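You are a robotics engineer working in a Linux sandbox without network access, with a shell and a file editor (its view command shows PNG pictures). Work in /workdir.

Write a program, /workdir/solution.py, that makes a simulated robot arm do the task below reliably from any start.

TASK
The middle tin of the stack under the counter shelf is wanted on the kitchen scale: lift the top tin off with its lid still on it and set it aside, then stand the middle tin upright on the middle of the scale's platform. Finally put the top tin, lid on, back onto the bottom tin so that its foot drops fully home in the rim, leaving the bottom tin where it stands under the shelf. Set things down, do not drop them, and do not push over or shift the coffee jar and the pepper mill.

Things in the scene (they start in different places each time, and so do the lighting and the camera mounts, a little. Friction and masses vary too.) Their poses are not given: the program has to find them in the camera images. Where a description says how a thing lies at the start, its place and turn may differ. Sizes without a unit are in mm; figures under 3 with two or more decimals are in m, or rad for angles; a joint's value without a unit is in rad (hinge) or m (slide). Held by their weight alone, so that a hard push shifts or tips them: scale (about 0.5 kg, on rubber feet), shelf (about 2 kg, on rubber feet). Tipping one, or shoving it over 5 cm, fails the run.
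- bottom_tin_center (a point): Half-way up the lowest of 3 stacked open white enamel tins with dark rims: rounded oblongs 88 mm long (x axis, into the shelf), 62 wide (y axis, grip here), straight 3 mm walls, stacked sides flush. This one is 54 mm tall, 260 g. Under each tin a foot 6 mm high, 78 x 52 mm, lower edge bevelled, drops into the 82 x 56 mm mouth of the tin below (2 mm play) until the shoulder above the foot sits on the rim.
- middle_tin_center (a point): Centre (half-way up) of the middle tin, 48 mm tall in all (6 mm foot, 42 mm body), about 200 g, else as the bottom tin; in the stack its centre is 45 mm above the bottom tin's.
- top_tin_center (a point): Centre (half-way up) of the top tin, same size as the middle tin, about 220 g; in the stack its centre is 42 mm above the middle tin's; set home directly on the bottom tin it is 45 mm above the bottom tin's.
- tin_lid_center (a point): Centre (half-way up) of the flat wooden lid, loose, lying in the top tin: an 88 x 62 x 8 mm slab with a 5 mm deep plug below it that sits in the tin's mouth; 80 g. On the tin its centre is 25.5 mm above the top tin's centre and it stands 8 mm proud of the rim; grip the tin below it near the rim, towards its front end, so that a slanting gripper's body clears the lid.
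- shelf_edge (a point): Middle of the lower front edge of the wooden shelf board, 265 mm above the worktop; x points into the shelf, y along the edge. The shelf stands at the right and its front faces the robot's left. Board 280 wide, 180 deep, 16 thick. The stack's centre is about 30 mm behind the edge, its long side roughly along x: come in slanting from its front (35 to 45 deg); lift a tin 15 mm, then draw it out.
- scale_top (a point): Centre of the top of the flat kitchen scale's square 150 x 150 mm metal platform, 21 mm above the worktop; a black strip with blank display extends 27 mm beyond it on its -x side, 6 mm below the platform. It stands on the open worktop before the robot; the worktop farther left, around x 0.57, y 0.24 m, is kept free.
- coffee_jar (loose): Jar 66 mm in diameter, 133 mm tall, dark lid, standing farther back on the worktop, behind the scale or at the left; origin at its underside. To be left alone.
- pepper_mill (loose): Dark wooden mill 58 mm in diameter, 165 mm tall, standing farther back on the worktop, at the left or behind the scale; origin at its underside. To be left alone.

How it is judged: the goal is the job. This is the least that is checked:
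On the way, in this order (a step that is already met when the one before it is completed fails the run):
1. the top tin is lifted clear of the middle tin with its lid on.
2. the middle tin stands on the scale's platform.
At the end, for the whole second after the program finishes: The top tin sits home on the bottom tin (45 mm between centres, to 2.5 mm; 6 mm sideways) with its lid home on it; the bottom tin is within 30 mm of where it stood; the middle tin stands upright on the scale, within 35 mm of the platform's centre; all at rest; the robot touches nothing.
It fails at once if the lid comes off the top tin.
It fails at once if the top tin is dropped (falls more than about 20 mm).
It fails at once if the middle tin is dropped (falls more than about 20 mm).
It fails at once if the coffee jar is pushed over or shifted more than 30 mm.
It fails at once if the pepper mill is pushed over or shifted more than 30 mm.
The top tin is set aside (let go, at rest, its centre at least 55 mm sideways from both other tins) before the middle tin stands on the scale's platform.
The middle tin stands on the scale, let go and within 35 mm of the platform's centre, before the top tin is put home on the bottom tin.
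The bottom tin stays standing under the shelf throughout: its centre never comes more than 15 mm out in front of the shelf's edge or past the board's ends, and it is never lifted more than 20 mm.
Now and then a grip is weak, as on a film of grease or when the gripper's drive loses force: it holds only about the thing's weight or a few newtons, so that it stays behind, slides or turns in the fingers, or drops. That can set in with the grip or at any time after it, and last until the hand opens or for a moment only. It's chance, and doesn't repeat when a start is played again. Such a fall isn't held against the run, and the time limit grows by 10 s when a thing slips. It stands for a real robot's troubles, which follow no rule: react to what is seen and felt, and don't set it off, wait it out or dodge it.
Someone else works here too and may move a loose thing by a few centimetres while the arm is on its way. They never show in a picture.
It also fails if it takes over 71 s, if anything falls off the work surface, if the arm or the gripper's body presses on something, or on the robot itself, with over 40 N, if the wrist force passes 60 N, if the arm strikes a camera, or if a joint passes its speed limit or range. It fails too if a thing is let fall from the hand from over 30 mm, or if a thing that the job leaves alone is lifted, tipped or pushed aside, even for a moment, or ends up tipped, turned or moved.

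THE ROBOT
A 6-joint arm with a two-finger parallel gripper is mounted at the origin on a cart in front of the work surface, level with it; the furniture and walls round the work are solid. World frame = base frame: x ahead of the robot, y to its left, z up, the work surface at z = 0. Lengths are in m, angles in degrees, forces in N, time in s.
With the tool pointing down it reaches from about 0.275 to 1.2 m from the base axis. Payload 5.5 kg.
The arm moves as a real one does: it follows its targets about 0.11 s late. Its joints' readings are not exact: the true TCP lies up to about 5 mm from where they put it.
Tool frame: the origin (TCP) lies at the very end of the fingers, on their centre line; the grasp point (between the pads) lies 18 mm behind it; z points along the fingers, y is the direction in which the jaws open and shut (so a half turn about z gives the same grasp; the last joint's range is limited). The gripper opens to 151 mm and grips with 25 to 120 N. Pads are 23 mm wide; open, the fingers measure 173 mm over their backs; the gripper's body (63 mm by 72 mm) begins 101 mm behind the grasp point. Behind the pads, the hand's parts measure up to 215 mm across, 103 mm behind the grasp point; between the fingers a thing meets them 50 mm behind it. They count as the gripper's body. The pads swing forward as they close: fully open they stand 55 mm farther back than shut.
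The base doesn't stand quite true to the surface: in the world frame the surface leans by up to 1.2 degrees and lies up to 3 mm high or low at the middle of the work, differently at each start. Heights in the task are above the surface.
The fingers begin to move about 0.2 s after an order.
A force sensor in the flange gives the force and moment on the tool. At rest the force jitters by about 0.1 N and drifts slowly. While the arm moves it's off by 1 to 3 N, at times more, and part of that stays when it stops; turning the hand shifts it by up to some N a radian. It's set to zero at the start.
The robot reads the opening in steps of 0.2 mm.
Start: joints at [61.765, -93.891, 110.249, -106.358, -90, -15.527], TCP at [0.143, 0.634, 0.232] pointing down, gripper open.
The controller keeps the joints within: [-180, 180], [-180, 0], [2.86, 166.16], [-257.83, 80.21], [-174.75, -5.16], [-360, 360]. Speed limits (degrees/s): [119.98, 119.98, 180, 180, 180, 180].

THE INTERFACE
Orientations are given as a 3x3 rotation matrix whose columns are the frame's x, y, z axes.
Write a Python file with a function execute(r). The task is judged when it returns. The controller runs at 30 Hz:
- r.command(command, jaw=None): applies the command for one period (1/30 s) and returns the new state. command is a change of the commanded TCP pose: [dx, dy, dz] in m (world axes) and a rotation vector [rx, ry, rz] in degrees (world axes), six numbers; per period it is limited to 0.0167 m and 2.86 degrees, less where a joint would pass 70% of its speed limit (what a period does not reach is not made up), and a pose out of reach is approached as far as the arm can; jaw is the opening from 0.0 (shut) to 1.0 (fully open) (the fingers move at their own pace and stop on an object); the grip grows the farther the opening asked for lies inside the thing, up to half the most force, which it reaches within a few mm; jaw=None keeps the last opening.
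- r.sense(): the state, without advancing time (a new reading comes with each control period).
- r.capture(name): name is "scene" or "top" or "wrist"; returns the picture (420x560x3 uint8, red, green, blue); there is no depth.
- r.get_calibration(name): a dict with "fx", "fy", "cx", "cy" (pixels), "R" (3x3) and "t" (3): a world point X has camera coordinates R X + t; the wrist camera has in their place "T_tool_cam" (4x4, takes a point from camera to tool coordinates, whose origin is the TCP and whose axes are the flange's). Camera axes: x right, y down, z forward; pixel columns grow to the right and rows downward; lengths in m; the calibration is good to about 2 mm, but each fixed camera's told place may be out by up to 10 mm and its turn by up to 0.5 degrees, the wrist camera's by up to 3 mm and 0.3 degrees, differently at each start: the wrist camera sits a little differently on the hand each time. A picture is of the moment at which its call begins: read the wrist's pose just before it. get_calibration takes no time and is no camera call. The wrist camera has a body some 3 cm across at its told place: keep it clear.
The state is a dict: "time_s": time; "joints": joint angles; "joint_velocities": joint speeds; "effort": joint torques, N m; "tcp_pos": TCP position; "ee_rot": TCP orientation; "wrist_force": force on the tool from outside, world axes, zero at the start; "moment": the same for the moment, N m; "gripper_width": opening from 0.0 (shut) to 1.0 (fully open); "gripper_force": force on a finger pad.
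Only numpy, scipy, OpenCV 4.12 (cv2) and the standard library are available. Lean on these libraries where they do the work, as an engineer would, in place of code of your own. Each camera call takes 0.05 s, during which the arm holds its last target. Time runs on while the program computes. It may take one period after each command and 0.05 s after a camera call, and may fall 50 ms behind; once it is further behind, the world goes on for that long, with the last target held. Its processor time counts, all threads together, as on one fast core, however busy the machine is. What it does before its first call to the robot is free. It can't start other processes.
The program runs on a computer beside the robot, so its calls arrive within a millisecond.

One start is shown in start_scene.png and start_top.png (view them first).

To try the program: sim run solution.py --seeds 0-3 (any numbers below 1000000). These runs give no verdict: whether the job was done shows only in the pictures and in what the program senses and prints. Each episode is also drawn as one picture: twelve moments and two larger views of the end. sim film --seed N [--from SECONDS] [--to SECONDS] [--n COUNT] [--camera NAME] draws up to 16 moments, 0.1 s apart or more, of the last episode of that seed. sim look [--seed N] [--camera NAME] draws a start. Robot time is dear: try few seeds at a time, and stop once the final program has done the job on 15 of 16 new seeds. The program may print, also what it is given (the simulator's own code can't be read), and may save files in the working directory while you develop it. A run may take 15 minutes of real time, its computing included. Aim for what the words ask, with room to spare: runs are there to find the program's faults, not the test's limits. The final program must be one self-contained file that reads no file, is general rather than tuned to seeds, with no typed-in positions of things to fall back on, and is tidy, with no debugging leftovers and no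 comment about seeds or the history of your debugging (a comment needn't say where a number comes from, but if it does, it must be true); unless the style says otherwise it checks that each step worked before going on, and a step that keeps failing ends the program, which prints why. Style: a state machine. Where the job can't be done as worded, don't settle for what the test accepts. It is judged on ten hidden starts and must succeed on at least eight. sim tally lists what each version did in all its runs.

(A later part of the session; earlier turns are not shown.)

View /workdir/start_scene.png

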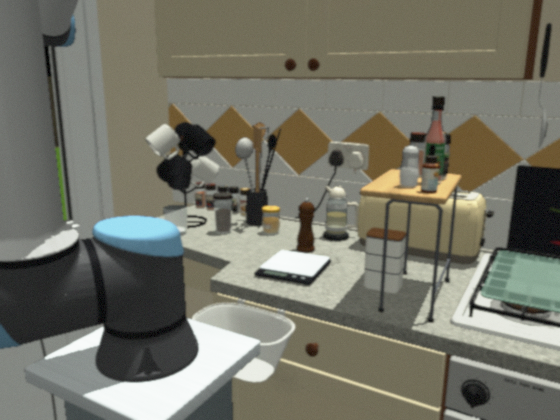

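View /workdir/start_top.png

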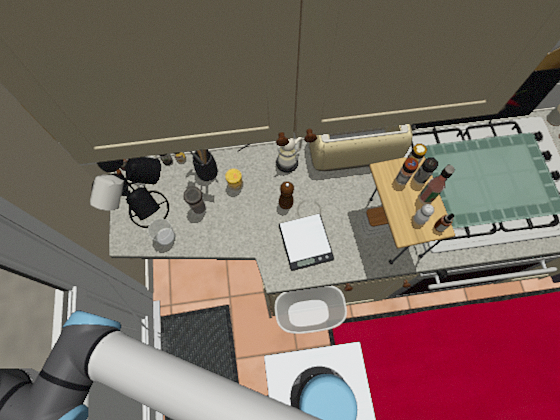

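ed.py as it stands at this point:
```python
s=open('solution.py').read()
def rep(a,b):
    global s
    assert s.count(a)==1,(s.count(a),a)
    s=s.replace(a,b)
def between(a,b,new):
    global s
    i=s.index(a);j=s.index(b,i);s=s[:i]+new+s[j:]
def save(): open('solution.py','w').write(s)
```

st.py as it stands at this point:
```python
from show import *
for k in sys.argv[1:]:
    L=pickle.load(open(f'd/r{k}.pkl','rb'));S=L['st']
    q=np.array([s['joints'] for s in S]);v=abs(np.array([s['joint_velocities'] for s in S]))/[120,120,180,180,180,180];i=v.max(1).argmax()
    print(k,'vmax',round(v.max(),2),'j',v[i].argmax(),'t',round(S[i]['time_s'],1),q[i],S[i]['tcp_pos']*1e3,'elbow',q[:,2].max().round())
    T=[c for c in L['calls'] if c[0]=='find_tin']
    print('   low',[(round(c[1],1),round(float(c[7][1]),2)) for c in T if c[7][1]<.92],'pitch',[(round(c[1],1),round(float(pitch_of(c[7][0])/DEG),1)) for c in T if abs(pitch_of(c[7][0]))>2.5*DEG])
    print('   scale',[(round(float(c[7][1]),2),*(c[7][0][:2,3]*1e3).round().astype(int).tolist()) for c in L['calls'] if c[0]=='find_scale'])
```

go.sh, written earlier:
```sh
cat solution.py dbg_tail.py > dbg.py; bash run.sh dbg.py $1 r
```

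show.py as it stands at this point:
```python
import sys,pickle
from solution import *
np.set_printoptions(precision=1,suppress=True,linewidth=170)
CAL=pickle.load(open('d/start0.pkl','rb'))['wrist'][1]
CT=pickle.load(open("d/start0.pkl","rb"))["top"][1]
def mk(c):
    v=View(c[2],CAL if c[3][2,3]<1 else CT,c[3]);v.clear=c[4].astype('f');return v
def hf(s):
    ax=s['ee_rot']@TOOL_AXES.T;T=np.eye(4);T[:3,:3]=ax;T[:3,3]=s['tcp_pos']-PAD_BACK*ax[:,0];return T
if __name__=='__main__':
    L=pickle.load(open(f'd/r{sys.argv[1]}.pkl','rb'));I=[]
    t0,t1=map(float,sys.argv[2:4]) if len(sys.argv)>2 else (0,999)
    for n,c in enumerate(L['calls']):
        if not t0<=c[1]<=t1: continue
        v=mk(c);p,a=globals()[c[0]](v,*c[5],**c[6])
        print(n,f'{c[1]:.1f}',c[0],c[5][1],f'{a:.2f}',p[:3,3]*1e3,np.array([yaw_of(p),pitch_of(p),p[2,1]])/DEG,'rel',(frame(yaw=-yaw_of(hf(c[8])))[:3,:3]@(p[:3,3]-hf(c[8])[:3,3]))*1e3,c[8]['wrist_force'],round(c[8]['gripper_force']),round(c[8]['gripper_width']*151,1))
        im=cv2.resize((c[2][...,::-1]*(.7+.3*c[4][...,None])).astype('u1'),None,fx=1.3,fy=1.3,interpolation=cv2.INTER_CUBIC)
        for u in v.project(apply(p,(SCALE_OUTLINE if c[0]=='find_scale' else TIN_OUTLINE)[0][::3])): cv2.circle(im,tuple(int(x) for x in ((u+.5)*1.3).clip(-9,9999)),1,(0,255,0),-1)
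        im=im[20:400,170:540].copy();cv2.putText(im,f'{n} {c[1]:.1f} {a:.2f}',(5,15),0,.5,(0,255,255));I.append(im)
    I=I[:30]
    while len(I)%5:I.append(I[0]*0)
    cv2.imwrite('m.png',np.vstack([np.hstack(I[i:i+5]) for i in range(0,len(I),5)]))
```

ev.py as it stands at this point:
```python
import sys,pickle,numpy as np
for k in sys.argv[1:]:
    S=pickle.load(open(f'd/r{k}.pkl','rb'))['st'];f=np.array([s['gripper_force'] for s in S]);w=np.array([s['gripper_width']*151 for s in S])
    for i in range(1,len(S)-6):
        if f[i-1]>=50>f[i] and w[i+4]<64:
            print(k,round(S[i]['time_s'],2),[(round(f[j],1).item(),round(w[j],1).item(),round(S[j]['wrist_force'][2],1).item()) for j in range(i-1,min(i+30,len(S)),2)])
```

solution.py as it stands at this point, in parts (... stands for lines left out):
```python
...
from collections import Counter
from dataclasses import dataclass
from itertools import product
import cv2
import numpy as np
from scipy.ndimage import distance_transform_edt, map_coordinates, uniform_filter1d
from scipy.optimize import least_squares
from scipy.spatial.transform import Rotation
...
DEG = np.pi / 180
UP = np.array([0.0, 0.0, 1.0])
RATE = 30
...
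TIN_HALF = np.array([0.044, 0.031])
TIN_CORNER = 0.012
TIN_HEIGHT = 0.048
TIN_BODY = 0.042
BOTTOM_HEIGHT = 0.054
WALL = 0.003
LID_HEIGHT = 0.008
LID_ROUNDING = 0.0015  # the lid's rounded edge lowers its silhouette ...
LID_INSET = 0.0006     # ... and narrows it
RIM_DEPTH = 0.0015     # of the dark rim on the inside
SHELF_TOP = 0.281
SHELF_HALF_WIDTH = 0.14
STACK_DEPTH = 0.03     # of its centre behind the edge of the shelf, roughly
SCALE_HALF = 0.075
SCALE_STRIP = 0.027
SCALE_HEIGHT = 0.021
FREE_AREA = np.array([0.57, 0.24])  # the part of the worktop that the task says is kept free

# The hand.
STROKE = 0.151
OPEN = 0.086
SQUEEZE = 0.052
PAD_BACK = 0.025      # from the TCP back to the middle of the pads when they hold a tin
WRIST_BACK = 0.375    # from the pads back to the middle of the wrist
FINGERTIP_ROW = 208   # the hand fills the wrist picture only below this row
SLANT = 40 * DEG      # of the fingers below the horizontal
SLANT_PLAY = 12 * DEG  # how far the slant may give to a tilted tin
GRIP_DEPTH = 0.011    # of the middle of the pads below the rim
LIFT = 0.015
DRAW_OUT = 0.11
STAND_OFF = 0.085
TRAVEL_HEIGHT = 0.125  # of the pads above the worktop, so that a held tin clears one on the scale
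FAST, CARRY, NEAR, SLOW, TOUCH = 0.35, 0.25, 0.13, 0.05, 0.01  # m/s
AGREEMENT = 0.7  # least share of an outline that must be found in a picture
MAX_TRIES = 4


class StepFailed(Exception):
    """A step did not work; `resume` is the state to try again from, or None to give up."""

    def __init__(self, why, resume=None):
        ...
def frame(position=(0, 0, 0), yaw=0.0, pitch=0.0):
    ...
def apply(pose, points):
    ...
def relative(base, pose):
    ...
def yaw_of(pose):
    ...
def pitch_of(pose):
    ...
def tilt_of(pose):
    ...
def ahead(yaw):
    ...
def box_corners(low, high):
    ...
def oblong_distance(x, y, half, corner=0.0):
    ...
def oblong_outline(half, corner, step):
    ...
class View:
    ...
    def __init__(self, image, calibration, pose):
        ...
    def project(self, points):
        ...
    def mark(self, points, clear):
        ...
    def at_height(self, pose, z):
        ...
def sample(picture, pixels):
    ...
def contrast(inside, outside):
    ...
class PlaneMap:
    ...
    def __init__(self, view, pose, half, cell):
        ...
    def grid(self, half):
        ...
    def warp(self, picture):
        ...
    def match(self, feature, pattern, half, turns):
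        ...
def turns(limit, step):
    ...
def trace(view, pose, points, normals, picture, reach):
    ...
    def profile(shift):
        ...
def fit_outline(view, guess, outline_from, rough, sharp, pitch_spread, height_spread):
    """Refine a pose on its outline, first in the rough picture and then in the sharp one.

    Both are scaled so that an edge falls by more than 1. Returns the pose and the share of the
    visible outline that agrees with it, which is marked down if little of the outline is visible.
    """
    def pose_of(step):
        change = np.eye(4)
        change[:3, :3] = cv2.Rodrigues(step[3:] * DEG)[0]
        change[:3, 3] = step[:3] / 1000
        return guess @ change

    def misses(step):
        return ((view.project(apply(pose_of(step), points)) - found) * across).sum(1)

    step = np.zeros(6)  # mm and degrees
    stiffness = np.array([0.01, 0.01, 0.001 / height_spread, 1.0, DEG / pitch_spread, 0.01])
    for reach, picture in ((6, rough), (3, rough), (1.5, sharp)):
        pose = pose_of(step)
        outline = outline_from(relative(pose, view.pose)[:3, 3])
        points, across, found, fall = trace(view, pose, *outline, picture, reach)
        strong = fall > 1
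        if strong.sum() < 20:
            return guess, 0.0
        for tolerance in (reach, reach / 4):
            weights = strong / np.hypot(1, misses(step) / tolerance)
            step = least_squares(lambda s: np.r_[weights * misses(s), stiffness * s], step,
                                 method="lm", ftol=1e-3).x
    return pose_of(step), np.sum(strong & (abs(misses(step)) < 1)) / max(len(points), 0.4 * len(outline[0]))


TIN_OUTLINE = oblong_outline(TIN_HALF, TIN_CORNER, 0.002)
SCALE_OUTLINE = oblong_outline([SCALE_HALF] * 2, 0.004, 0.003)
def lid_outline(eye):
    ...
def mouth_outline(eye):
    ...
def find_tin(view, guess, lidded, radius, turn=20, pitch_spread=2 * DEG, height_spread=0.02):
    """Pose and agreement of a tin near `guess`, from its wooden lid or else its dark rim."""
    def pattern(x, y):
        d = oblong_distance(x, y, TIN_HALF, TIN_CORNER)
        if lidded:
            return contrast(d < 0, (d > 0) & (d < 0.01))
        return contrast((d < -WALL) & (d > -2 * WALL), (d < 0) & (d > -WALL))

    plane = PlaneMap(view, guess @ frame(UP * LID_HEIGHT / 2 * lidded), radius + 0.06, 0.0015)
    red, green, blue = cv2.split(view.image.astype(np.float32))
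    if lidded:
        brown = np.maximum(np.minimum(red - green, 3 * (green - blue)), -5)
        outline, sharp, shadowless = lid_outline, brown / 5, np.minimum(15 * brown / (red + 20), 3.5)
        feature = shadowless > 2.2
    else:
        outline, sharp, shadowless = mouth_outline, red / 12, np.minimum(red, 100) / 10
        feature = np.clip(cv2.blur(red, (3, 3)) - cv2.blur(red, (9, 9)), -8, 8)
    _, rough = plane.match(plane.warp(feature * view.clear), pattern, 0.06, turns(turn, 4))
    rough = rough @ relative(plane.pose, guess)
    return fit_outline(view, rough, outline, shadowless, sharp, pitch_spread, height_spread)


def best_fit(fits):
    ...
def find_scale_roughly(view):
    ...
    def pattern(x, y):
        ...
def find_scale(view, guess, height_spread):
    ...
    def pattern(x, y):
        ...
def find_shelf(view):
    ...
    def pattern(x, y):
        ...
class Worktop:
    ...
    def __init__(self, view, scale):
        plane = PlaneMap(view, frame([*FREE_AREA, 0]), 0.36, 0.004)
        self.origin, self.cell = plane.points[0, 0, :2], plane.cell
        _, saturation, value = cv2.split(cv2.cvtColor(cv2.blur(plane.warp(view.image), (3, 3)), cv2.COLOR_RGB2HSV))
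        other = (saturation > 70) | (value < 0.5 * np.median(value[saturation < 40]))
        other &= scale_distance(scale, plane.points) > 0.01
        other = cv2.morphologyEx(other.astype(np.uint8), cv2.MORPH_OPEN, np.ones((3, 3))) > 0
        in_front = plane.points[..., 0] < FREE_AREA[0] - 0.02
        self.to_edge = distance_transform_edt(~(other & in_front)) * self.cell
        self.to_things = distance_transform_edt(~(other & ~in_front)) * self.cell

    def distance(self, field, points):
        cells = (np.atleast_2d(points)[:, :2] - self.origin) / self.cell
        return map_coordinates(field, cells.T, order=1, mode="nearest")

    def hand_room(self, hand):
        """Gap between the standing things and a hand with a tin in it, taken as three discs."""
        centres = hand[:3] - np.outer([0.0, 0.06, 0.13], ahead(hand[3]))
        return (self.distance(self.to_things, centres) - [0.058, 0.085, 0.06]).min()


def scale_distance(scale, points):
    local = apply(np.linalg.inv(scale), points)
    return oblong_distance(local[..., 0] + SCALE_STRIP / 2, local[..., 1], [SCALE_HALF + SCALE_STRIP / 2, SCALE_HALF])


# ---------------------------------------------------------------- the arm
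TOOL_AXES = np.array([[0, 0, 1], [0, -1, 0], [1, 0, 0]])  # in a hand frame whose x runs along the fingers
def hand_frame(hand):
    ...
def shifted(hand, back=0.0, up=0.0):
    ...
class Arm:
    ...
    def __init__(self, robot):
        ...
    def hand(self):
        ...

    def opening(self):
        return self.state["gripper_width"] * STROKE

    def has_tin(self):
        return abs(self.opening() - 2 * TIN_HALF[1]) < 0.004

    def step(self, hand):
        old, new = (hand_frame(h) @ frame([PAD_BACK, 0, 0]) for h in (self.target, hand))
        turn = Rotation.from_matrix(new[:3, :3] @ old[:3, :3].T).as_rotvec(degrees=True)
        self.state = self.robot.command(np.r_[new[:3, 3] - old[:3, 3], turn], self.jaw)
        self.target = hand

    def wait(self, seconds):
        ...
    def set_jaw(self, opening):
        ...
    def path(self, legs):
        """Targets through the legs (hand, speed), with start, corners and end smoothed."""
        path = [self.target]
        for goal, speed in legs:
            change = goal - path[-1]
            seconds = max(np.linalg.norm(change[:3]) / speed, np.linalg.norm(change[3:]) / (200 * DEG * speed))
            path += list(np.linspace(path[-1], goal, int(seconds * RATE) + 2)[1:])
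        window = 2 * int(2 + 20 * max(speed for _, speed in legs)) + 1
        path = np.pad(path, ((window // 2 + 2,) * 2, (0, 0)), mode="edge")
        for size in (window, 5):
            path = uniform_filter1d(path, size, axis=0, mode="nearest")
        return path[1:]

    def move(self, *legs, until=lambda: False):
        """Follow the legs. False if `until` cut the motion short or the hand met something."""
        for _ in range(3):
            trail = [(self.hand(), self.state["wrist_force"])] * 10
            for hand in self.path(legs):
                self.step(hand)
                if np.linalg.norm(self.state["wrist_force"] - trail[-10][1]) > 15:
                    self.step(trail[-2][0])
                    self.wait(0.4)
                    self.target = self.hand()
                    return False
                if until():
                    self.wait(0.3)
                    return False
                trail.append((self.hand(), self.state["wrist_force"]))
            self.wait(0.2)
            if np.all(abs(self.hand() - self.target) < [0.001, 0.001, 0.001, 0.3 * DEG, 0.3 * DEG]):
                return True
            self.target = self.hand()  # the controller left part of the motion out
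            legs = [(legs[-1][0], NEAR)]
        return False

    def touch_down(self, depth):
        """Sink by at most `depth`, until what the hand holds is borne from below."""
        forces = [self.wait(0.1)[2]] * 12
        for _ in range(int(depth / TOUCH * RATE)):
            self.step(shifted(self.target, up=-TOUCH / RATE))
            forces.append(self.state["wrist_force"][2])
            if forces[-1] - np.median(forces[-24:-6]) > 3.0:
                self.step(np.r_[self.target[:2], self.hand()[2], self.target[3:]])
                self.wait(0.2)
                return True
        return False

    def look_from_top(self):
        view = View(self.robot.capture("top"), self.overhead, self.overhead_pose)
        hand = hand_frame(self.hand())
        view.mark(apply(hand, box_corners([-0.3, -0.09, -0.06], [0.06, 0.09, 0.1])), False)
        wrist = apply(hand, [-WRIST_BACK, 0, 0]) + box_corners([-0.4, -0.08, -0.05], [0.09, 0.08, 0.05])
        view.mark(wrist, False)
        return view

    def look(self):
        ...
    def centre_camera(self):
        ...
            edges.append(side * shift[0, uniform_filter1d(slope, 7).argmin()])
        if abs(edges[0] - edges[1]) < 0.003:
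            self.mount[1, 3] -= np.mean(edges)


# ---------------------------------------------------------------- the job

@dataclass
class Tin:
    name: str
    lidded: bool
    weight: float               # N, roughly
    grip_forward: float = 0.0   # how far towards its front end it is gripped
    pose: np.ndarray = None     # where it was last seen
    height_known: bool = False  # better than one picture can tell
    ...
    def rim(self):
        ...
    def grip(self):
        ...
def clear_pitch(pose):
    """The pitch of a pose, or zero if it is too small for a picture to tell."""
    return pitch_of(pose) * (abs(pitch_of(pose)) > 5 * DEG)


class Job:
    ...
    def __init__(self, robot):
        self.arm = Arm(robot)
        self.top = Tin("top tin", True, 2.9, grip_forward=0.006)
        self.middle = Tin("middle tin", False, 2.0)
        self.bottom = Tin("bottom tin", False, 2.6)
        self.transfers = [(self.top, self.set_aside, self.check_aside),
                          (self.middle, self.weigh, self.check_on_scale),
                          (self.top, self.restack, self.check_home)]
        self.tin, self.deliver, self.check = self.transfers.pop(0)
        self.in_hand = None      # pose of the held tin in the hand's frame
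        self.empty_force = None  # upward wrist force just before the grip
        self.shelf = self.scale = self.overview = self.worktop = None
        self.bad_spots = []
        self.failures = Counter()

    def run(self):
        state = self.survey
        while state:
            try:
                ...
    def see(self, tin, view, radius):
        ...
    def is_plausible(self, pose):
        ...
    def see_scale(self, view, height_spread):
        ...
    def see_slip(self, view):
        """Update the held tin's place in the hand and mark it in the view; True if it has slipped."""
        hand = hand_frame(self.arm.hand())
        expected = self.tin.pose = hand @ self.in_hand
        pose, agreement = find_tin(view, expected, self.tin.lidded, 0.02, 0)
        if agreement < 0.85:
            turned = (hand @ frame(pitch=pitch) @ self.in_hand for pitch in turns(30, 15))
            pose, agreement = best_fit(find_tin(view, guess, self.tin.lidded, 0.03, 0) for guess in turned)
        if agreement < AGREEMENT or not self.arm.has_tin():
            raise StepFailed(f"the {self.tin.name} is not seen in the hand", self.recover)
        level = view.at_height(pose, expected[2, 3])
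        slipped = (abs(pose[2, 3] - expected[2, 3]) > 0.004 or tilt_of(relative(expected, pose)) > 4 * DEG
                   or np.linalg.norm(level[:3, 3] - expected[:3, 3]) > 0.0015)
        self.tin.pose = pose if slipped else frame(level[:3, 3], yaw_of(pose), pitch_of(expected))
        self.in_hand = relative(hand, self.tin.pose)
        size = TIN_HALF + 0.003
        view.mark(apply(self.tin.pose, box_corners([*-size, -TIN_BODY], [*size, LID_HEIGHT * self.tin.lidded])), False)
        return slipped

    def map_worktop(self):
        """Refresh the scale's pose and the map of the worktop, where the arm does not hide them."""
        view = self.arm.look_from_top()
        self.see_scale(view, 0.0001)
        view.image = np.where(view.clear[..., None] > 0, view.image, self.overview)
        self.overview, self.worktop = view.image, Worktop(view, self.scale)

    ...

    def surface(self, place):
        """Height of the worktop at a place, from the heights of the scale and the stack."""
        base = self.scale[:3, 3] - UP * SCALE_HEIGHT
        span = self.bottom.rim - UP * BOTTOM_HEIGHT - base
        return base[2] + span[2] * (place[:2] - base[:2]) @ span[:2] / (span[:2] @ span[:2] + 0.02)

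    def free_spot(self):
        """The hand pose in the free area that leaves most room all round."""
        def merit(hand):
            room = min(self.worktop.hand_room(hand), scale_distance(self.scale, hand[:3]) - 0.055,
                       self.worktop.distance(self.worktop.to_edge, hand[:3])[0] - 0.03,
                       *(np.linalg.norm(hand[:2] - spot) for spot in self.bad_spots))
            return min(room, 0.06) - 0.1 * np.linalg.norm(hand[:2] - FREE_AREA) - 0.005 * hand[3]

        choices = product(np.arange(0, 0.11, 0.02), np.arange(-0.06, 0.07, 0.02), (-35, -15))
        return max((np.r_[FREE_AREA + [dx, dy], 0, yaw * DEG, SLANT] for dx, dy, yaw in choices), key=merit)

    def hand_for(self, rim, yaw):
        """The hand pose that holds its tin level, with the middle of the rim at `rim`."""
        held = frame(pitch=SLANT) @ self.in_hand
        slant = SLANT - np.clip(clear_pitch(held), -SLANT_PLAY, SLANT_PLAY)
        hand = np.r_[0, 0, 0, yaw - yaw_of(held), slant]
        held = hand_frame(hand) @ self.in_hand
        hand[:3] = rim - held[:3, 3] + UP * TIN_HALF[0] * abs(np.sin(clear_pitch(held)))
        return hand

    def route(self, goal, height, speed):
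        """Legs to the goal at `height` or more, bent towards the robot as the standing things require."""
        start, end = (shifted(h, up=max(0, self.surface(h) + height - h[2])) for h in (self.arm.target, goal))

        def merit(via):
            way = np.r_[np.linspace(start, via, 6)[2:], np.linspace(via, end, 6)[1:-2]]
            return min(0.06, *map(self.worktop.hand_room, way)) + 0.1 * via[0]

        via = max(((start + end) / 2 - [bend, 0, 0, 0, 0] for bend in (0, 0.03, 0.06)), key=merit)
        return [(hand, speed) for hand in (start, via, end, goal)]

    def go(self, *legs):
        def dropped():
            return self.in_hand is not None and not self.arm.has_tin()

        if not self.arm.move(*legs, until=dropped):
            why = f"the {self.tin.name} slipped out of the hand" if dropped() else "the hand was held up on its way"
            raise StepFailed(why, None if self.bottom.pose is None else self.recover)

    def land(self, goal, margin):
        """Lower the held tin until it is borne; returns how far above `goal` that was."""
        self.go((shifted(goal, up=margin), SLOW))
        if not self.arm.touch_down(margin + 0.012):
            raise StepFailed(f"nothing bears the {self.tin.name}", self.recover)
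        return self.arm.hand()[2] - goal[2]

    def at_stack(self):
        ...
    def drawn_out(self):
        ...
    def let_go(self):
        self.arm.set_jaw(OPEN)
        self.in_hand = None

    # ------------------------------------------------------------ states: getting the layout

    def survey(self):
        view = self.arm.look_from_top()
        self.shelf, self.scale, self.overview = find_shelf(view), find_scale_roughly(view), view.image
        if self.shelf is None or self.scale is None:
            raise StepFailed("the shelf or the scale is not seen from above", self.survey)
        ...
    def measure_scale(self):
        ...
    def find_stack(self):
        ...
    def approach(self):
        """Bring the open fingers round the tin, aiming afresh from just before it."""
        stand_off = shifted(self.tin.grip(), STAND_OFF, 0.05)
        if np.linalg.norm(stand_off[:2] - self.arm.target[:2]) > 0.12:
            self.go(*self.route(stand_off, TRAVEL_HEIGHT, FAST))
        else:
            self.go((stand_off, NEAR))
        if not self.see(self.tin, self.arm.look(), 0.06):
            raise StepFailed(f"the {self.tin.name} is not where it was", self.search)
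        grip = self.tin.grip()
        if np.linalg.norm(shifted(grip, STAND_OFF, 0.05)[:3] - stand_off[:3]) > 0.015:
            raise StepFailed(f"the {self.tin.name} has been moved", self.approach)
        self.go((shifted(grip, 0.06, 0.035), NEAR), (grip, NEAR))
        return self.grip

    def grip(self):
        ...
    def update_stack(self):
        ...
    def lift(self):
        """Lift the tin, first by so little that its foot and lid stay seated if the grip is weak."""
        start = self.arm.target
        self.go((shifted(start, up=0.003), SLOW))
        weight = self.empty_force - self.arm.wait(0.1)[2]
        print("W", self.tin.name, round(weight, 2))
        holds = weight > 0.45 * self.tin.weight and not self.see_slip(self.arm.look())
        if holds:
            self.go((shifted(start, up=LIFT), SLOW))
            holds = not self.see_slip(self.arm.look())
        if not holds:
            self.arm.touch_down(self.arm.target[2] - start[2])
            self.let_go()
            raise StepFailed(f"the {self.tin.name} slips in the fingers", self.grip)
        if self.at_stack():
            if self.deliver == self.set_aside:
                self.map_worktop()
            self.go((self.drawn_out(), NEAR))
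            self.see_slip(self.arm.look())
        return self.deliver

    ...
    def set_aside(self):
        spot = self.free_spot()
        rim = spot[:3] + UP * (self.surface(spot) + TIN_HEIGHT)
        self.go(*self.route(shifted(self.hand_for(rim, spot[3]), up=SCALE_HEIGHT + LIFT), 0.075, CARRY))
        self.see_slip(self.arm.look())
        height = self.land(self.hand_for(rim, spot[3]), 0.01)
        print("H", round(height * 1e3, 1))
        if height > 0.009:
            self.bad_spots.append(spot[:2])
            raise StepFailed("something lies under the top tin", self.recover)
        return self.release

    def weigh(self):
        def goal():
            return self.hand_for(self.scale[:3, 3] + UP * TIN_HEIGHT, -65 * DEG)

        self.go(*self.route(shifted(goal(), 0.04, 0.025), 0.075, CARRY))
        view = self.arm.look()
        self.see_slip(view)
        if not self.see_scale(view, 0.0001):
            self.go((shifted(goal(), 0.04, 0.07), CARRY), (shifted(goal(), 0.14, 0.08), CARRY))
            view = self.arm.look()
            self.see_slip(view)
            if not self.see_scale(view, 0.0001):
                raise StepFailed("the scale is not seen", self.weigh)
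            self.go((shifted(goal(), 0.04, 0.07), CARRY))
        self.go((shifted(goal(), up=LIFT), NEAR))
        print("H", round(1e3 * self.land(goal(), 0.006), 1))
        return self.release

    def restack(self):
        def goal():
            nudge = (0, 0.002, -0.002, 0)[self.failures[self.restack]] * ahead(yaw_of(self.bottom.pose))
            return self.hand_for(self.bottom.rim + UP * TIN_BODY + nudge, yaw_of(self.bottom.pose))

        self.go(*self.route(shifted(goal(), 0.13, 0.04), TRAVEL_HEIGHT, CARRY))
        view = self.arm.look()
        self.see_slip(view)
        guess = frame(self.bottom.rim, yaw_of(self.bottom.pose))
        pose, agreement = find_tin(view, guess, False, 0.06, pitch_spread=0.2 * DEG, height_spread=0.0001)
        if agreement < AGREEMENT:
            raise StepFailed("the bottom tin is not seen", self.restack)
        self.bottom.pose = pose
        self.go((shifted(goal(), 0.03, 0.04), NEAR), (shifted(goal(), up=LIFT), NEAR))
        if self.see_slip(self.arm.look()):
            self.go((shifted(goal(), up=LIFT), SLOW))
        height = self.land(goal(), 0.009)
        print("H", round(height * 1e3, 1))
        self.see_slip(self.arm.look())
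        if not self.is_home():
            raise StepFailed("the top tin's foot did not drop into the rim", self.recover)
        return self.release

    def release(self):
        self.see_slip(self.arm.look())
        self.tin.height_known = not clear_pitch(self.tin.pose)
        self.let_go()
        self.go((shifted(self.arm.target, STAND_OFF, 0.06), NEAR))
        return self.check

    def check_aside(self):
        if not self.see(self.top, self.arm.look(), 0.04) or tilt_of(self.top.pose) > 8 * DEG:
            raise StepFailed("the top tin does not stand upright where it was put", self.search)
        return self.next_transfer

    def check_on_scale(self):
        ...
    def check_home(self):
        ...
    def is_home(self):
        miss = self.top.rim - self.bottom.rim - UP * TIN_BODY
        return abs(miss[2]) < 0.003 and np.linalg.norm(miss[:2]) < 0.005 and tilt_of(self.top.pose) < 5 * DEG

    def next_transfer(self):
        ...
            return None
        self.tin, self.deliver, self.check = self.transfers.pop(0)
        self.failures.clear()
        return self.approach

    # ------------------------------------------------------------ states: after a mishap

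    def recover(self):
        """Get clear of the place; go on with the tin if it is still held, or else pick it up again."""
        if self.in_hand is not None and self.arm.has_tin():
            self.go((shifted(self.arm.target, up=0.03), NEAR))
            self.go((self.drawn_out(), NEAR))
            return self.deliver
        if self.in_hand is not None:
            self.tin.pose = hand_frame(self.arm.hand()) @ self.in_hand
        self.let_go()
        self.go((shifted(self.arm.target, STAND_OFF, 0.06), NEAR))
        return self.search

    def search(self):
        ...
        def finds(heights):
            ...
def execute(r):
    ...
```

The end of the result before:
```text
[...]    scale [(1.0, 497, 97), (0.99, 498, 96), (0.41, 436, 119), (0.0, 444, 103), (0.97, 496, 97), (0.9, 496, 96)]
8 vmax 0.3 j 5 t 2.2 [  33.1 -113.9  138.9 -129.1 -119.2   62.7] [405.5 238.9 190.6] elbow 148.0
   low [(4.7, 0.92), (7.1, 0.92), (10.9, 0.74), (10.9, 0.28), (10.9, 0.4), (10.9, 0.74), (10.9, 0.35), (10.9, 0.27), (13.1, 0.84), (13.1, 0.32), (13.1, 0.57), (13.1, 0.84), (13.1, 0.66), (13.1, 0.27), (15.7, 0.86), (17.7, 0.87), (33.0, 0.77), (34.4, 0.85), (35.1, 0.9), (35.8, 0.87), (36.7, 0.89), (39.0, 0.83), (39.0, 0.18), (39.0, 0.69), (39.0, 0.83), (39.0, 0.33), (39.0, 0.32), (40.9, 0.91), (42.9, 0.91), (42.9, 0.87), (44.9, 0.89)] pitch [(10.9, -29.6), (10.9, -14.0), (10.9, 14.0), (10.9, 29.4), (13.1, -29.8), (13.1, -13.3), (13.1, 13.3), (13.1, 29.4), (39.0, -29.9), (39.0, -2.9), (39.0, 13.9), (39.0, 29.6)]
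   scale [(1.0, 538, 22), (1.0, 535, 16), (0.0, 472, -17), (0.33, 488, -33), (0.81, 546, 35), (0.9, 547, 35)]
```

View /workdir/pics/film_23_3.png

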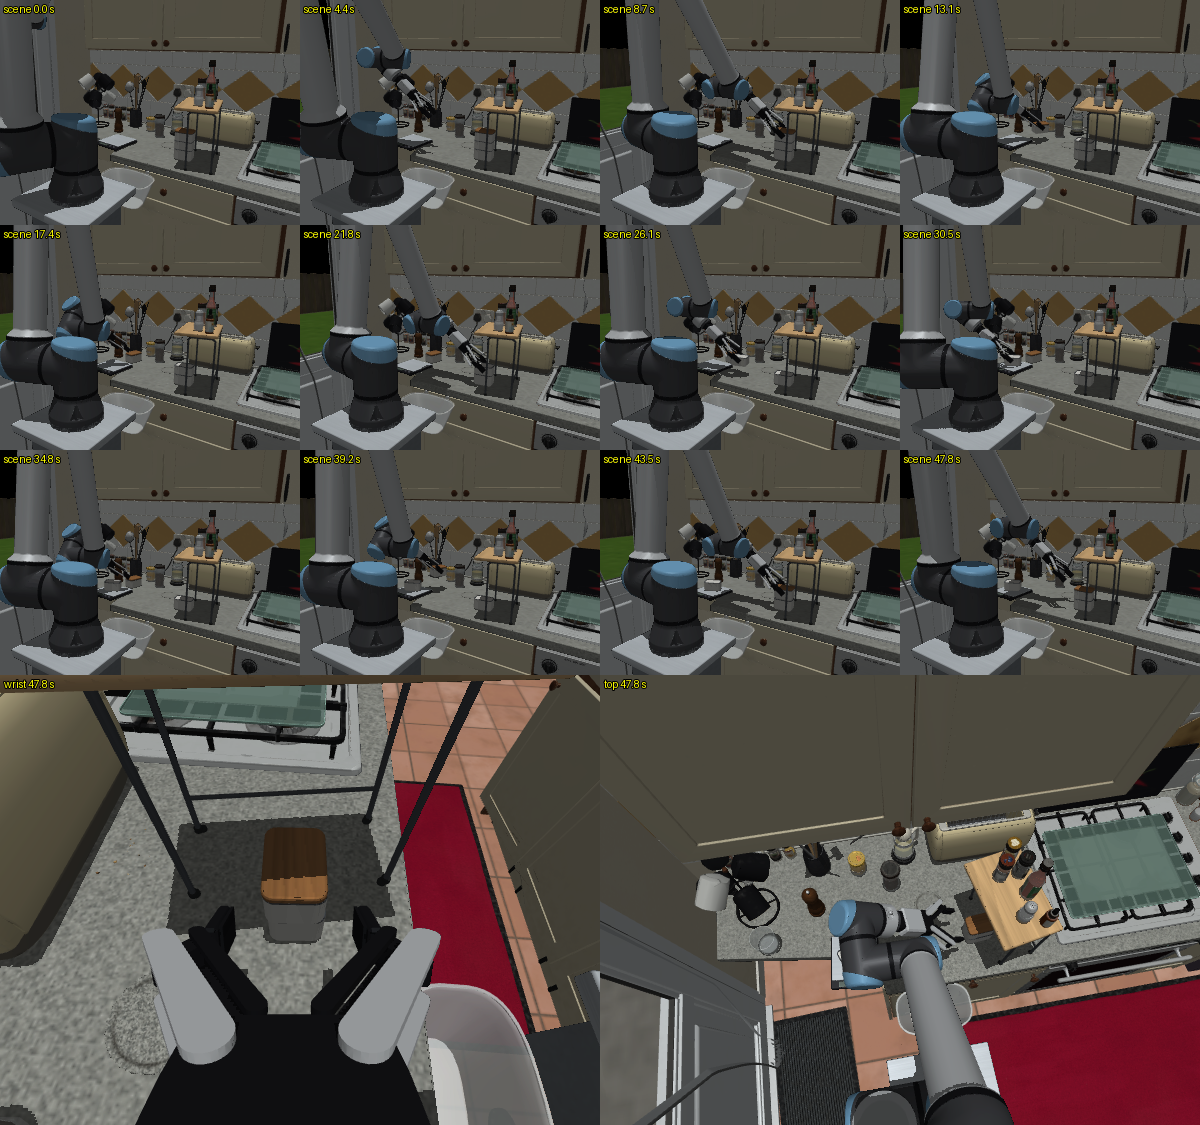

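```bash
cd /workdir; cat > t5.py <<'E'
import pickle,numpy as np,time
from show import mk,hf,frame,yaw_of,pitch_of,DEG
D=pickle.load(open('d/start0.pkl','rb'))
def ray(n,u):
    c=D[n][1];d=c['R'].T@[(u[0]-c['cx'])/c['fx'],(u[1]-c['cy'])/c['fy'],1];return -c['R'].T@c['t'],d
(a,u),(b,v)=ray('scene',(290,64)),ray('top',(281,138));t=np.linalg.lstsq(np.c_[u,-v],b-a)[0];print('knob',(a+t[0]*u)*1e3,(b+t[1]*v)*1e3)
src=open('solution.py').read();old='((6, rough), (3, rough), (1.5, sharp))'
C=[(k,c) for k in range(1,9) for c in pickle.load(open(f'd/r{k}.pkl','rb'))['calls'] if c[0]=='find_tin' and not(len(c[5])>3 and c[5][2]==.03)]
for new,sh in [(old,'brown / 5'),('((6, rough), (3, sharp), (2, sharp))','brown / 5'),('((6, rough), (2.5, sharp), (2, sharp))','brown / 5'),('((6, rough), (3, sharp), (2, sharp))','28 * brown / (red + 80)'),('((6, rough), (3, sharp), (2, sharp))','20 * brown / (red + 40)')]:
    G={'__name__':'solution'};exec(src.replace(old,new).replace('brown / 5',sh),G);R=[]
    for k,c in C:
        p,a=G['find_tin'](mk(c),*c[5],**c[6]);R.append((k,c[1],c[5][1],a,pitch_of(p)/DEG,(p[2,3]-hf(c[8])[2,3])*1e3,c[8]['gripper_force'],p[2,3]*1e3))
    R=np.array(R);print(new,sh)
    for l in (1,0):
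        r=R[R[:,2]==l];print('  ',l,np.percentile(r[:,3],[0,5,50]).round(2).tolist(),'pitch',np.percentile(r[:,4],[0,5,50,95,100]),r[r[:,3].argmin(),:2])
    print('   lid-rim',np.array([R[(R[:,0]==k)&(R[:,2]==1)][2,7]-42-R[(R[:,0]==k)&(R[:,2]==0)][1,7] for k in range(1,9)]),'inhand ptp',np.array([np.ptp(R[(R[:,0]==k)&(R[:,2]==1)&(R[:,6]>10)][-5:,5]) for k in range(1,9)]),'end',np.array([R[(R[:,0]==k)][-1,7]-R[(R[:,0]==k)&(R[:,2]==0)][1,7] for k in range(1,9)]))
E
python3 t5.py
```

```text
knob [653.5  -1.5 564.7] [637.   32.3 550.6]
((6, rough), (3, rough), (1.5, sharp)) brown / 5
   1 [0.72, 0.77, 0.92] pitch [-0.7  0.4  1.2  2.   5. ] [ 7.  11.1]
   0 [0.72, 0.88, 0.98] pitch [-0.3 -0.2  0.3  1.   1.1] [ 2.  22.7]
   lid-rim [1.9 1.  1.7 2.  1.  1.4 1.8 1.4] inhand ptp [0.8 0.5 0.8 0.7 1.1 0.6 1.1 0.5] end [2.3 0.4 2.6 2.1 1.  1.6 2.5 1.9]
((6, rough), (3, sharp), (2, sharp)) brown / 5
   1 [0.74, 0.82, 0.96] pitch [-0.8  0.5  1.4  3.4  5.2] [ 5.  43.8]
   0 [0.81, 0.91, 0.99] pitch [-0.3 -0.1  0.3  1.   1.1] [ 2.  22.7]
   lid-rim [1.8 1.  1.7 1.9 1.  1.4 1.8 1.4] inhand ptp [0.6 0.6 0.8 0.7 1.  0.6 0.9 0.6] end [2.1 0.4 2.5 2.  0.8 1.6 2.5 1.9]
((6, rough), (2.5, sharp), (2, sharp)) brown / 5
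   1 [0.75, 0.81, 0.96] pitch [-0.7  0.4  1.4  2.9  5.2] [ 5.  43.8]
   0 [0.81, 0.91, 0.99] pitch [-0.3 -0.1  0.3  1.   1.1] [ 2.  22.7]
   lid-rim [1.8 1.  1.7 1.9 0.9 1.3 1.8 1.4] inhand ptp [0.6 0.6 0.7 0.8 1.1 0.6 0.9 0.6] end [2.1 0.4 2.3 2.  0.8 1.6 2.2 1.8]
((6, rough), (3, sharp), (2, sharp)) 28 * brown / (red + 80)
   1 [0.88, 0.91, 1.0] pitch [-0.8  0.5  1.5  2.5  5.4] [5.  9.8]
   0 [0.81, 0.91, 0.99] pitch [-0.3 -0.1  0.3  1.   1.1] [ 2.  22.7]
   lid-rim [1.9 1.7 2.1 2.5 1.4 1.6 2.1 2.1] inhand ptp [1.5 1.  1.1 0.8 1.8 1.2 1.4 0.9] end [2.3 1.6 2.9 2.8 1.7 2.  2.8 3.1]
((6, rough), (3, sharp), (2, sharp)) 20 * brown / (red + 40)
   1 [0.88, 0.91, 0.99] pitch [-0.8  0.5  1.5  2.5  5.3] [5.  9.8]
   0 [0.81, 0.91, 0.99] pitch [-0.3 -0.1  0.3  1.   1.1] [ 2.  22.7]
   lid-rim [1.9 1.9 2.2 2.7 1.4 1.7 2.2 2.2] inhand ptp [1.7 1.  1.4 0.7 1.9 1.5 1.8 1.6] end [2.3 1.7 3.  3.2 2.  2.3 3.1 3.4]
```

```bash
cd /workdir; python3 - <<'E'
from ed import *
rep('((6, rough), (3, rough), (1.5, sharp))','((6, rough), (3, sharp), (2, sharp))')
rep('''        outline, sharp, shadowless = lid_outline, brown / 5, np.minimum(15 * brown / (red + 20), 3.5)
''','''        sharp, shadowless = 28 * brown / (red + 80), np.minimum(15 * brown / (red + 20), 3.5)
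''')
rep('outline, sharp, shadowless = mouth_outline, red','sharp, shadowless = red')
rep('''    return fit_outline(view, rough, outline, shadowless''','''    outline = lid_outline if lidded else mouth_outline
    return fit_outline(view, rough, outline, shadowless''')
rep('LID_ROUNDING = 0.0015 ','LID_ROUNDING = 0.003  ');rep('LID_INSET = 0.0006','LID_INSET = 0.0002')
rep('> 5 * DEG)','> 6 * DEG)')
rep('abs(miss[2]) < 0.003 and np.linalg.norm(miss[:2]) < 0.005 and tilt_of(self.top.pose) < 5 * DEG','abs(miss[2]) < 0.0035 and np.linalg.norm(miss[:2]) < 0.005 and tilt_of(self.top.pose) < 6 * DEG')
rep('(200 * DEG * speed))','(TURN_PER_M * speed))')
rep('AGREEMENT = 0.7','TURN_PER_M = 160 * DEG  # the hand turns this far in the time it takes to travel a metre\nAGREEMENT = 0.7')
rep('self.go(*self.route(stand_off, TRAVEL_HEIGHT, FAST))','self.go(*self.route(stand_off, TRAVEL_HEIGHT))')
rep('def route(self, goal, height, speed):','def route(self, goal, height):');rep('[(hand, speed) for hand in (start','[(hand, CARRY) for hand in (start')
rep('0.35, 0.25, 0.13','0.4, 0.27, 0.13')
rep('FAST, CARRY, NEAR','CARRY_HEIGHT = 0.075   # likewise, so that it clears the empty scale\nFAST, CARRY, NEAR')
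rep('SQUEEZE = 0.052\n','SQUEEZE = 0.052\nFIRM = 40  # N on a pad; a sound grip gives about 60\n')
rep('''    def step(self, hand):''','''    def grips_firmly(self):
        return self.state["gripper_force"] > FIRM

    def step(self, hand):''')
rep('''                if until():
                    self.wait(0.3)
''','''                if until():
''')
rep('box_corners([-0.4, -0.08, -0.05], [0.09, 0.08, 0.05])','box_corners([-0.4, -0.2, -0.05], [0.09, 0.08, 0.05])')
rep('PlaneMap(view, frame([*FREE_AREA, 0]), 0.36, 0.004)','PlaneMap(view, frame(scale[:3, 3] - UP * SCALE_HEIGHT), 0.55, 0.005)')
rep('''        other = (saturation > 70) | (value < 0.5 * np.median(value[saturation < 40]))
''','''        bare = np.percentile(value[np.linalg.norm(plane.points[..., :2] - FREE_AREA, axis=-1) < 0.15], 50)
        other = (saturation > 70) | (value < 0.5 * bare)
'''.replace('np.percentile(','np.median(').replace(', 50)',')'))
between('    def hand_room','def scale_distance','''    def hand_room(self, hands):
        """Gaps between the standing things and each hand with a tin in it, taken as three discs."""
        forward = np.c_[np.cos(hands[:, 3]), np.sin(hands[:, 3])]
        return np.min([self.distance(self.to_things, hands[:, :2] - back * forward) - radius
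                       for back, radius in ((0, 0.058), (0.06, 0.085), (0.13, 0.06))], axis=0)

    def standing_room(self, hands, scale):
        """The least gap, to the things, the scale or the edge, if each hand set its tin down."""
        return np.min([self.hand_room(hands), scale_distance(scale, hands[:, :3]) - 0.055,
                       self.distance(self.to_edge, hands[:, :2]) - 0.03], axis=0)


''')
rep('(np.atleast_2d(points)[:, :2] - self.origin)','(points - self.origin)')
rep('min(0.06, *map(self.worktop.hand_room, way))','min(0.06, *self.worktop.hand_room(way))')
between('    def free_spot','    def hand_for','''    def free_spot(self):
        """The hand pose in the free area that leaves most room all round."""
        choices = product(np.arange(0, 0.105, 0.01), np.arange(-0.06, 0.065, 0.01), (-35, -15))
        hands = np.array([[dx, dy, 0, yaw * DEG, SLANT] for dx, dy, yaw in choices])
        cost = 0.1 * np.linalg.norm(hands[:, :2], axis=1) + 0.005 * hands[:, 3]
        hands[:, :2] += FREE_AREA
        room = np.min([self.worktop.standing_room(hands, self.scale),
                       *(np.linalg.norm(hands[:, :2] - spot, axis=1) for spot in self.bad_spots)], axis=0)
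        return hands[np.argmax(np.minimum(room, 0.06) - cost)]

    def nearest_spot(self):
        """The nearest place in the open at which the held tin can stand, or None."""
        steps = np.arange(-0.24, 0.25, 0.015)
        hands = self.arm.target + [[dx, dy, 0, 0, 0] for dx, dy in product(steps, steps)]
        usable = (self.worktop.standing_room(hands, self.scale) > 0.03) & (hands[:, 0] > NEAREST_REACH)
        usable &= apply(np.linalg.inv(self.shelf), hands[:, :3])[:, 0] < -0.07
        for other in {self.top, self.middle, self.bottom} - {self.tin}:
            usable &= np.linalg.norm(hands[:, :2] - other.rim[:2], axis=1) > DRAW_OUT
        return min(hands[usable], key=lambda hand: np.linalg.norm(hand - self.arm.target), default=None)

''')
rep('@dataclass\n','@dataclass(eq=False)\n')
rep('LIFT = 0.015\n','NEAREST_REACH = 0.44  # with the slanting hand nearer than this in x, the elbow folds too far\nLIFT = 0.015\n')
rep('''        self.see_scale(view, 0.0001)
        view.image =''','''        pose, agreement = find_scale(view, self.scale, KNOWN)
        if agreement > 0.9 and np.linalg.norm(pose[:2, 3] - self.scale[:2, 3]) < 0.05:
            self.scale = pose
        view.image =''')
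import ed; ed.s=ed.s.replace('0.0001)','KNOWN)')
rep('MAX_TRIES = 4','KNOWN = 0.0001   # spread of a height that a fit is to keep\nMAX_TRIES = 4')
rep('''    def land(self''','''    def carry(self, goal, height):
        """Take the held tin to the goal, unless the grip goes slack while that is still far off."""
        def slack():
            far = np.linalg.norm(self.arm.target[:2] - goal[:2]) > 0.05
            return far and self.arm.has_tin() and not self.arm.grips_firmly()

        if not self.arm.move(*self.route(goal, height), until=lambda: slack() or self.dropped()):
            raise StepFailed(f"the grip on the {self.tin.name} went slack", self.put_down) if slack() else self.mishap()

    def land(self''')
between('    def go(self','    def carry','''    def dropped(self):
        return self.in_hand is not None and not self.arm.has_tin()

    def mishap(self):
        why = f"the {self.tin.name} slipped out of the hand" if self.dropped() else "the hand was held up on its way"
        return StepFailed(why, None if self.worktop is None else self.recover)

    def go(self, *legs):
        if not self.arm.move(*legs, until=self.dropped):
            raise self.mishap()

''')
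rep('self.go(*self.route(shifted(self.hand_for(rim, spot[3]), up=SCALE_HEIGHT + LIFT), 0.075, CARRY))','self.carry(shifted(self.hand_for(rim, spot[3]), up=SCALE_HEIGHT + LIFT), CARRY_HEIGHT)')
rep('self.go(*self.route(shifted(goal(), 0.04, 0.025), 0.075, CARRY))','self.carry(shifted(goal(), 0.04, 0.025), CARRY_HEIGHT)')
rep('self.go(*self.route(shifted(goal(), 0.13, 0.04), TRAVEL_HEIGHT, CARRY))','self.carry(shifted(goal(), 0.13, 0.04), TRAVEL_HEIGHT)')
rep('spot[3]), 0.01)','spot[3]), 0.013)');rep('height > 0.009','height > 0.012')
rep('''        holds = weight > 0.45 * self.tin.weight and not self.see_slip(self.arm.look())
''','''        holds = weight > 0.45 * self.tin.weight and self.holds()
''')
rep('holds = not self.see_slip(self.arm.look())','holds = self.holds()')
rep('''            self.go((self.drawn_out(), NEAR))
            self.see_slip(self.arm.look())
''','''            self.go((self.drawn_out(), NEAR))
            if not self.holds():
                raise StepFailed(f"the {self.tin.name} slips in the fingers", self.put_down)
''')
rep('''    def map_worktop''','''    def holds(self):
        return self.arm.grips_firmly() and not self.see_slip(self.arm.look())

    def map_worktop''')
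rep('if agreement < 0.85:','if agreement < 0.8:')
between('    def release(self)','    def check_aside','''    def release(self):
        self.leave()
        return self.check

''')
rep('''        self.in_hand = None

    # ---''','''        self.in_hand = None

    def leave(self):
        """Note where the landed tin stands, let go of it and back away."""
        self.see_slip(self.arm.look())
        self.tin.height_known = not clear_pitch(self.tin.pose)
        self.let_go()
        self.go((shifted(self.arm.target, STAND_OFF, 0.06), NEAR))

    # ---''')
rep('''    def recover(self):''','''    def put_down(self):
        """Stand a tin that is poorly held on the nearest free place, to grip it afresh."""
        spot = self.nearest_spot()
        if spot is None:
            spot = self.free_spot()
        rim = np.r_[spot[:2], self.surface(spot) + TIN_HEIGHT]
        low = shifted(self.hand_for(rim, spot[3]), up=0.025)
        self.go((np.r_[low[:2], self.arm.target[2], low[3:]], CARRY), (low, CARRY))
        self.see_slip(self.arm.look())
        self.land(self.hand_for(rim, spot[3]), 0.008)
        self.leave()
        return self.approach

    def recover(self):''')
rep('''        self.go((shifted(goal, up=margin), SLOW))
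        if not self.arm.touch_down(margin + 0.012):''','''        self.go((shifted(goal, up=margin), SLOW))
        if not self.arm.touch_down(margin + 0.012) and self.holds():''')
rep('''        """Lower the held tin until it is borne; returns how far above `goal` that was."""''','''        """Lower the held tin until it is borne; returns how far above `goal` that was.

        In a weak grip the landing is not felt, but shows as the fingers sliding down the tin.
        """''')
rep('''            forces.append(self.state["wrist_force"][2])
            if forces[-1] - np.median(forces[-24:-6]) > 3.0:''','''            forces.append(self.state["wrist_force"][2])
            if forces[-1] - np.median(forces[-24:-6]) > (3.0 if self.grips_firmly() else 1.5):''')
save()
E
cat > t5.py <<'E'
import pickle,numpy as np,sys
from show import *
K=list(map(int,sys.argv[1:]))
C=[(k,c) for k in K for c in pickle.load(open(f'd/r{k}.pkl','rb'))['calls'] if c[0]=='find_tin' and not(len(c[5])>3 and c[5][2]==.03)];R=[]
for k,c in C:
    p,a=find_tin(mk(c),*c[5],**c[6]);R.append((k,c[1],c[5][1],a,pitch_of(p)/DEG,(p[2,3]-hf(c[8])[2,3])*1e3,c[8]['gripper_force'],p[2,3]*1e3))
R=np.array(R)
for l in (1,0):
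    r=R[R[:,2]==l];print('  ',l,np.percentile(r[:,3],[0,5,50]).round(2).tolist(),'pitch',np.percentile(r[:,4],[0,5,50,95,100]),r[r[:,3].argmin(),:2])
print('   lid-rim',np.array([R[(R[:,0]==k)&(R[:,2]==1)][2,7]-42-R[(R[:,0]==k)&(R[:,2]==0)][1,7] for k in K]),'end',np.array([R[(R[:,0]==k)][-1,7]-R[(R[:,0]==k)&(R[:,2]==0)][1,7] for k in K]))
E
python3 t5.py 1 2 3 4 5 6 7 8; sed -i 's/<.92/<.85/; s/>2.5\*DEG/>3.5*DEG/' st.py; sed -i 's/i+30,len(S)),2/i+60,len(S)),6/' ev.py; bash go.sh 9-14|grep -v drawn; python3 ev.py 9 10 11 12 13 14;python3 st.py 9 10 11 12 13 14
```

```text
   1 [0.86, 0.91, 1.0] pitch [-1.7 -0.5  0.4  1.4  4.3] [ 5.  40.8]
   0 [0.81, 0.91, 0.99] pitch [-0.3 -0.1  0.3  1.   1.1] [ 2.  22.7]
   lid-rim [1.3 1.1 1.4 1.9 0.7 1.  1.4 1.4] end [0.8 0.2 1.4 1.6 0.4 0.7 1.4 1.7]
seed 9: ran (61.75 s)
  peaks (forces smoothed over 0.04 s; joint_speed as a share of its limit): {'wrist_N': 7.31, 'joint_speed': 0.33}; upsets: ['scale was moved 22 mm at 4.2 s']
  printed:
    W top tin 3.7
    H 3.6
    W middle tin 1.83
    H 2.2
    W top tin 3.08
    H 5.5
    45.0 s, restack: the top tin's foot did not drop into the rim; trying again
    H 5.6
    51.5 s, restack: the top tin's foot did not drop into the rim; trying again
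    H 2.8
    Done: the middle tin is on the scale and the top tin is home on the bottom tin.
    mount 0.0031
seed 10: ran (51.48 s, 0.06 s of it while the program computed)
  peaks (forces smoothed over 0.04 s; joint_speed as a share of its limit): {'wrist_N': 5.64, 'joint_speed': 0.33}
  printed:
    W top tin 3.31
    H 1.2
    W middle tin 1.94
    H 0.3
    W top tin 0.89
    39.4 s, lift: the top tin slips in the fingers; trying again
    W top tin 3.46
    H 1.5
    Done: the middle tin is on the scale and the top tin is home on the bottom tin.
    mount 0.0064
seed 11: ran (47.48 s)
  peaks (forces smoothed over 0.04 s; joint_speed as a share of its limit): {'wrist_N': 8.24, 'joint_speed': 0.31}
  printed:
    W top tin 4.16
    H -0.1
    W middle tin 2.27
    H -1.5
    W top tin 4.27
    H 0.3
    Done: the middle tin is on the scale and the top tin is home on the bottom tin.
    mount 0.0031
seed 12: ran (49.72 s)
  peaks (forces smoothed over 0.04 s; joint_speed as a share of its limit): {'wrist_N': 6.86, 'joint_speed': 0.34}
  printed:
    W top tin 2.57
    H 0.1
    W middle tin 1.39
    H -0.5
    W top tin 2.8
    H 1.7
    Done: the middle tin is on the scale and the top tin is home on the bottom tin.
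    mount 0.0047
seed 13: ran (47.82 s)
  peaks (forces smoothed over 0.04 s; joint_speed as a share of its limit): {'wrist_N': 6.78, 'joint_speed': 0.29}; upsets: ['scale was moved 32 mm at 2.6 s']
  printed:
    W top tin 3.48
    H 1.6
    W middle tin 2.66
    H 0.4
    W top tin 3.46
    H 0.6
    Done: the middle tin is on the scale and the top tin is home on the bottom tin.
    mount 0.0027
seed 14: ran (48.98 s)
  peaks (forces smoothed over 0.04 s; joint_speed as a share of its limit): {'wrist_N': 6.26, 'joint_speed': 0.39}
  printed:
    W top tin 3.74
    H 1.2
    W middle tin 3.33
    H 0.3
    W top tin 3.92
    H 0.3
    Done: the middle tin is on the scale and the top tin is home on the bottom tin.
    mount 0.0038
6 run
9 37.53 [(63.7, 61.1, 3.0), (12.3, 62.0, -2.1), (67.3, 60.9, -5.1), (67.3, 60.9, -3.7), (67.3, 60.9, -4.5), (67.3, 60.9, -5.0), (67.3, 60.9, -4.4), (67.3, 60.9, -4.4), (67.3, 60.9, -5.2), (67.3, 60.9, -5.3), (67.3, 60.9, -5.2)]
10 37.83 [(64.8, 61.1, 3.1), (3.7, 62.0, -0.1), (3.7, 62.0, 0.1), (3.7, 62.0, 0.0), (3.7, 62.0, 0.1), (3.7, 62.0, 0.8), (3.7, 62.0, 0.8), (0.0, 81.7, 0.9), (0.0, 86.1, 0.8), (0.0, 86.1, 0.5), (0.0, 66.4, 0.6)]
9 vmax 0.33 j 0 t 4.4 [  10.9 -104.5  141.  -137.  -134.4   75.2] [486.9 -14.  175.9] elbow 156.0
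   low [] pitch []
   scale [(1.0, 563, 23), (1.0, 570, 30), (0.0, 644, -13), (0.48, 542, 11), (0.92, 542, 12), (0.76, 543, 13)]
10 vmax 0.33 j 0 t 4.4 [   7.2 -103.1  139.  -134.2 -134.2   78.2] [492.8 -43.  176.7] elbow 147.0
   low [] pitch []
   scale [(1.0, 528, -17), (1.0, 523, -12), (0.0, 481, -101), (0.74, 526, -19), (1.0, 527, -18), (0.81, 527, -17)]
11 vmax 0.31 j 5 t 2.4 [  41.3 -107.9  134.4 -125.8 -121.    72.3] [394.1 303.  190.5] elbow 144.0
   low [] pitch []
   scale [(0.95, 538, 98), (0.97, 523, 96), (0.0, 603, 61), (0.0, 467, 29), (0.86, 538, 97), (0.76, 538, 98)]
12 vmax 0.34 j 0 t 4.5 [  12.6 -100.5  136.1 -126.6 -135.8   88.5] [490.9  -5.4 175.4] elbow 143.0
   low [] pitch []
   scale [(1.0, 573, 95), (1.0, 569, 100), (0.0, 627, 173), (0.98, 573, 93), (1.0, 572, 94), (0.8, 573, 95)]
13 vmax 0.29 j 5 t 2.4 [  38.2 -111.4  136.9 -126.6 -120.5   68.8] [391.7 271.6 190.5] elbow 148.0
   low [] pitch []
   scale [(1.0, 494, 26), (1.0, 501, 31), (0.56, 494, 26), (0.0, 425, -45), (1.0, 492, 26), (0.84, 493, 26)]
14 vmax 0.39 j 0 t 4.4 [   5.4 -108.   144.5 -142.1 -133.1   67.8] [470.9 -55.1 175.9] elbow 155.0
   low [] pitch []
   scale [(1.0, 551, -4), (1.0, 547, 8), (0.0, 619, 8), (1.0, 551, -6), (1.0, 549, -4), (0.85, 550, -4)]
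```

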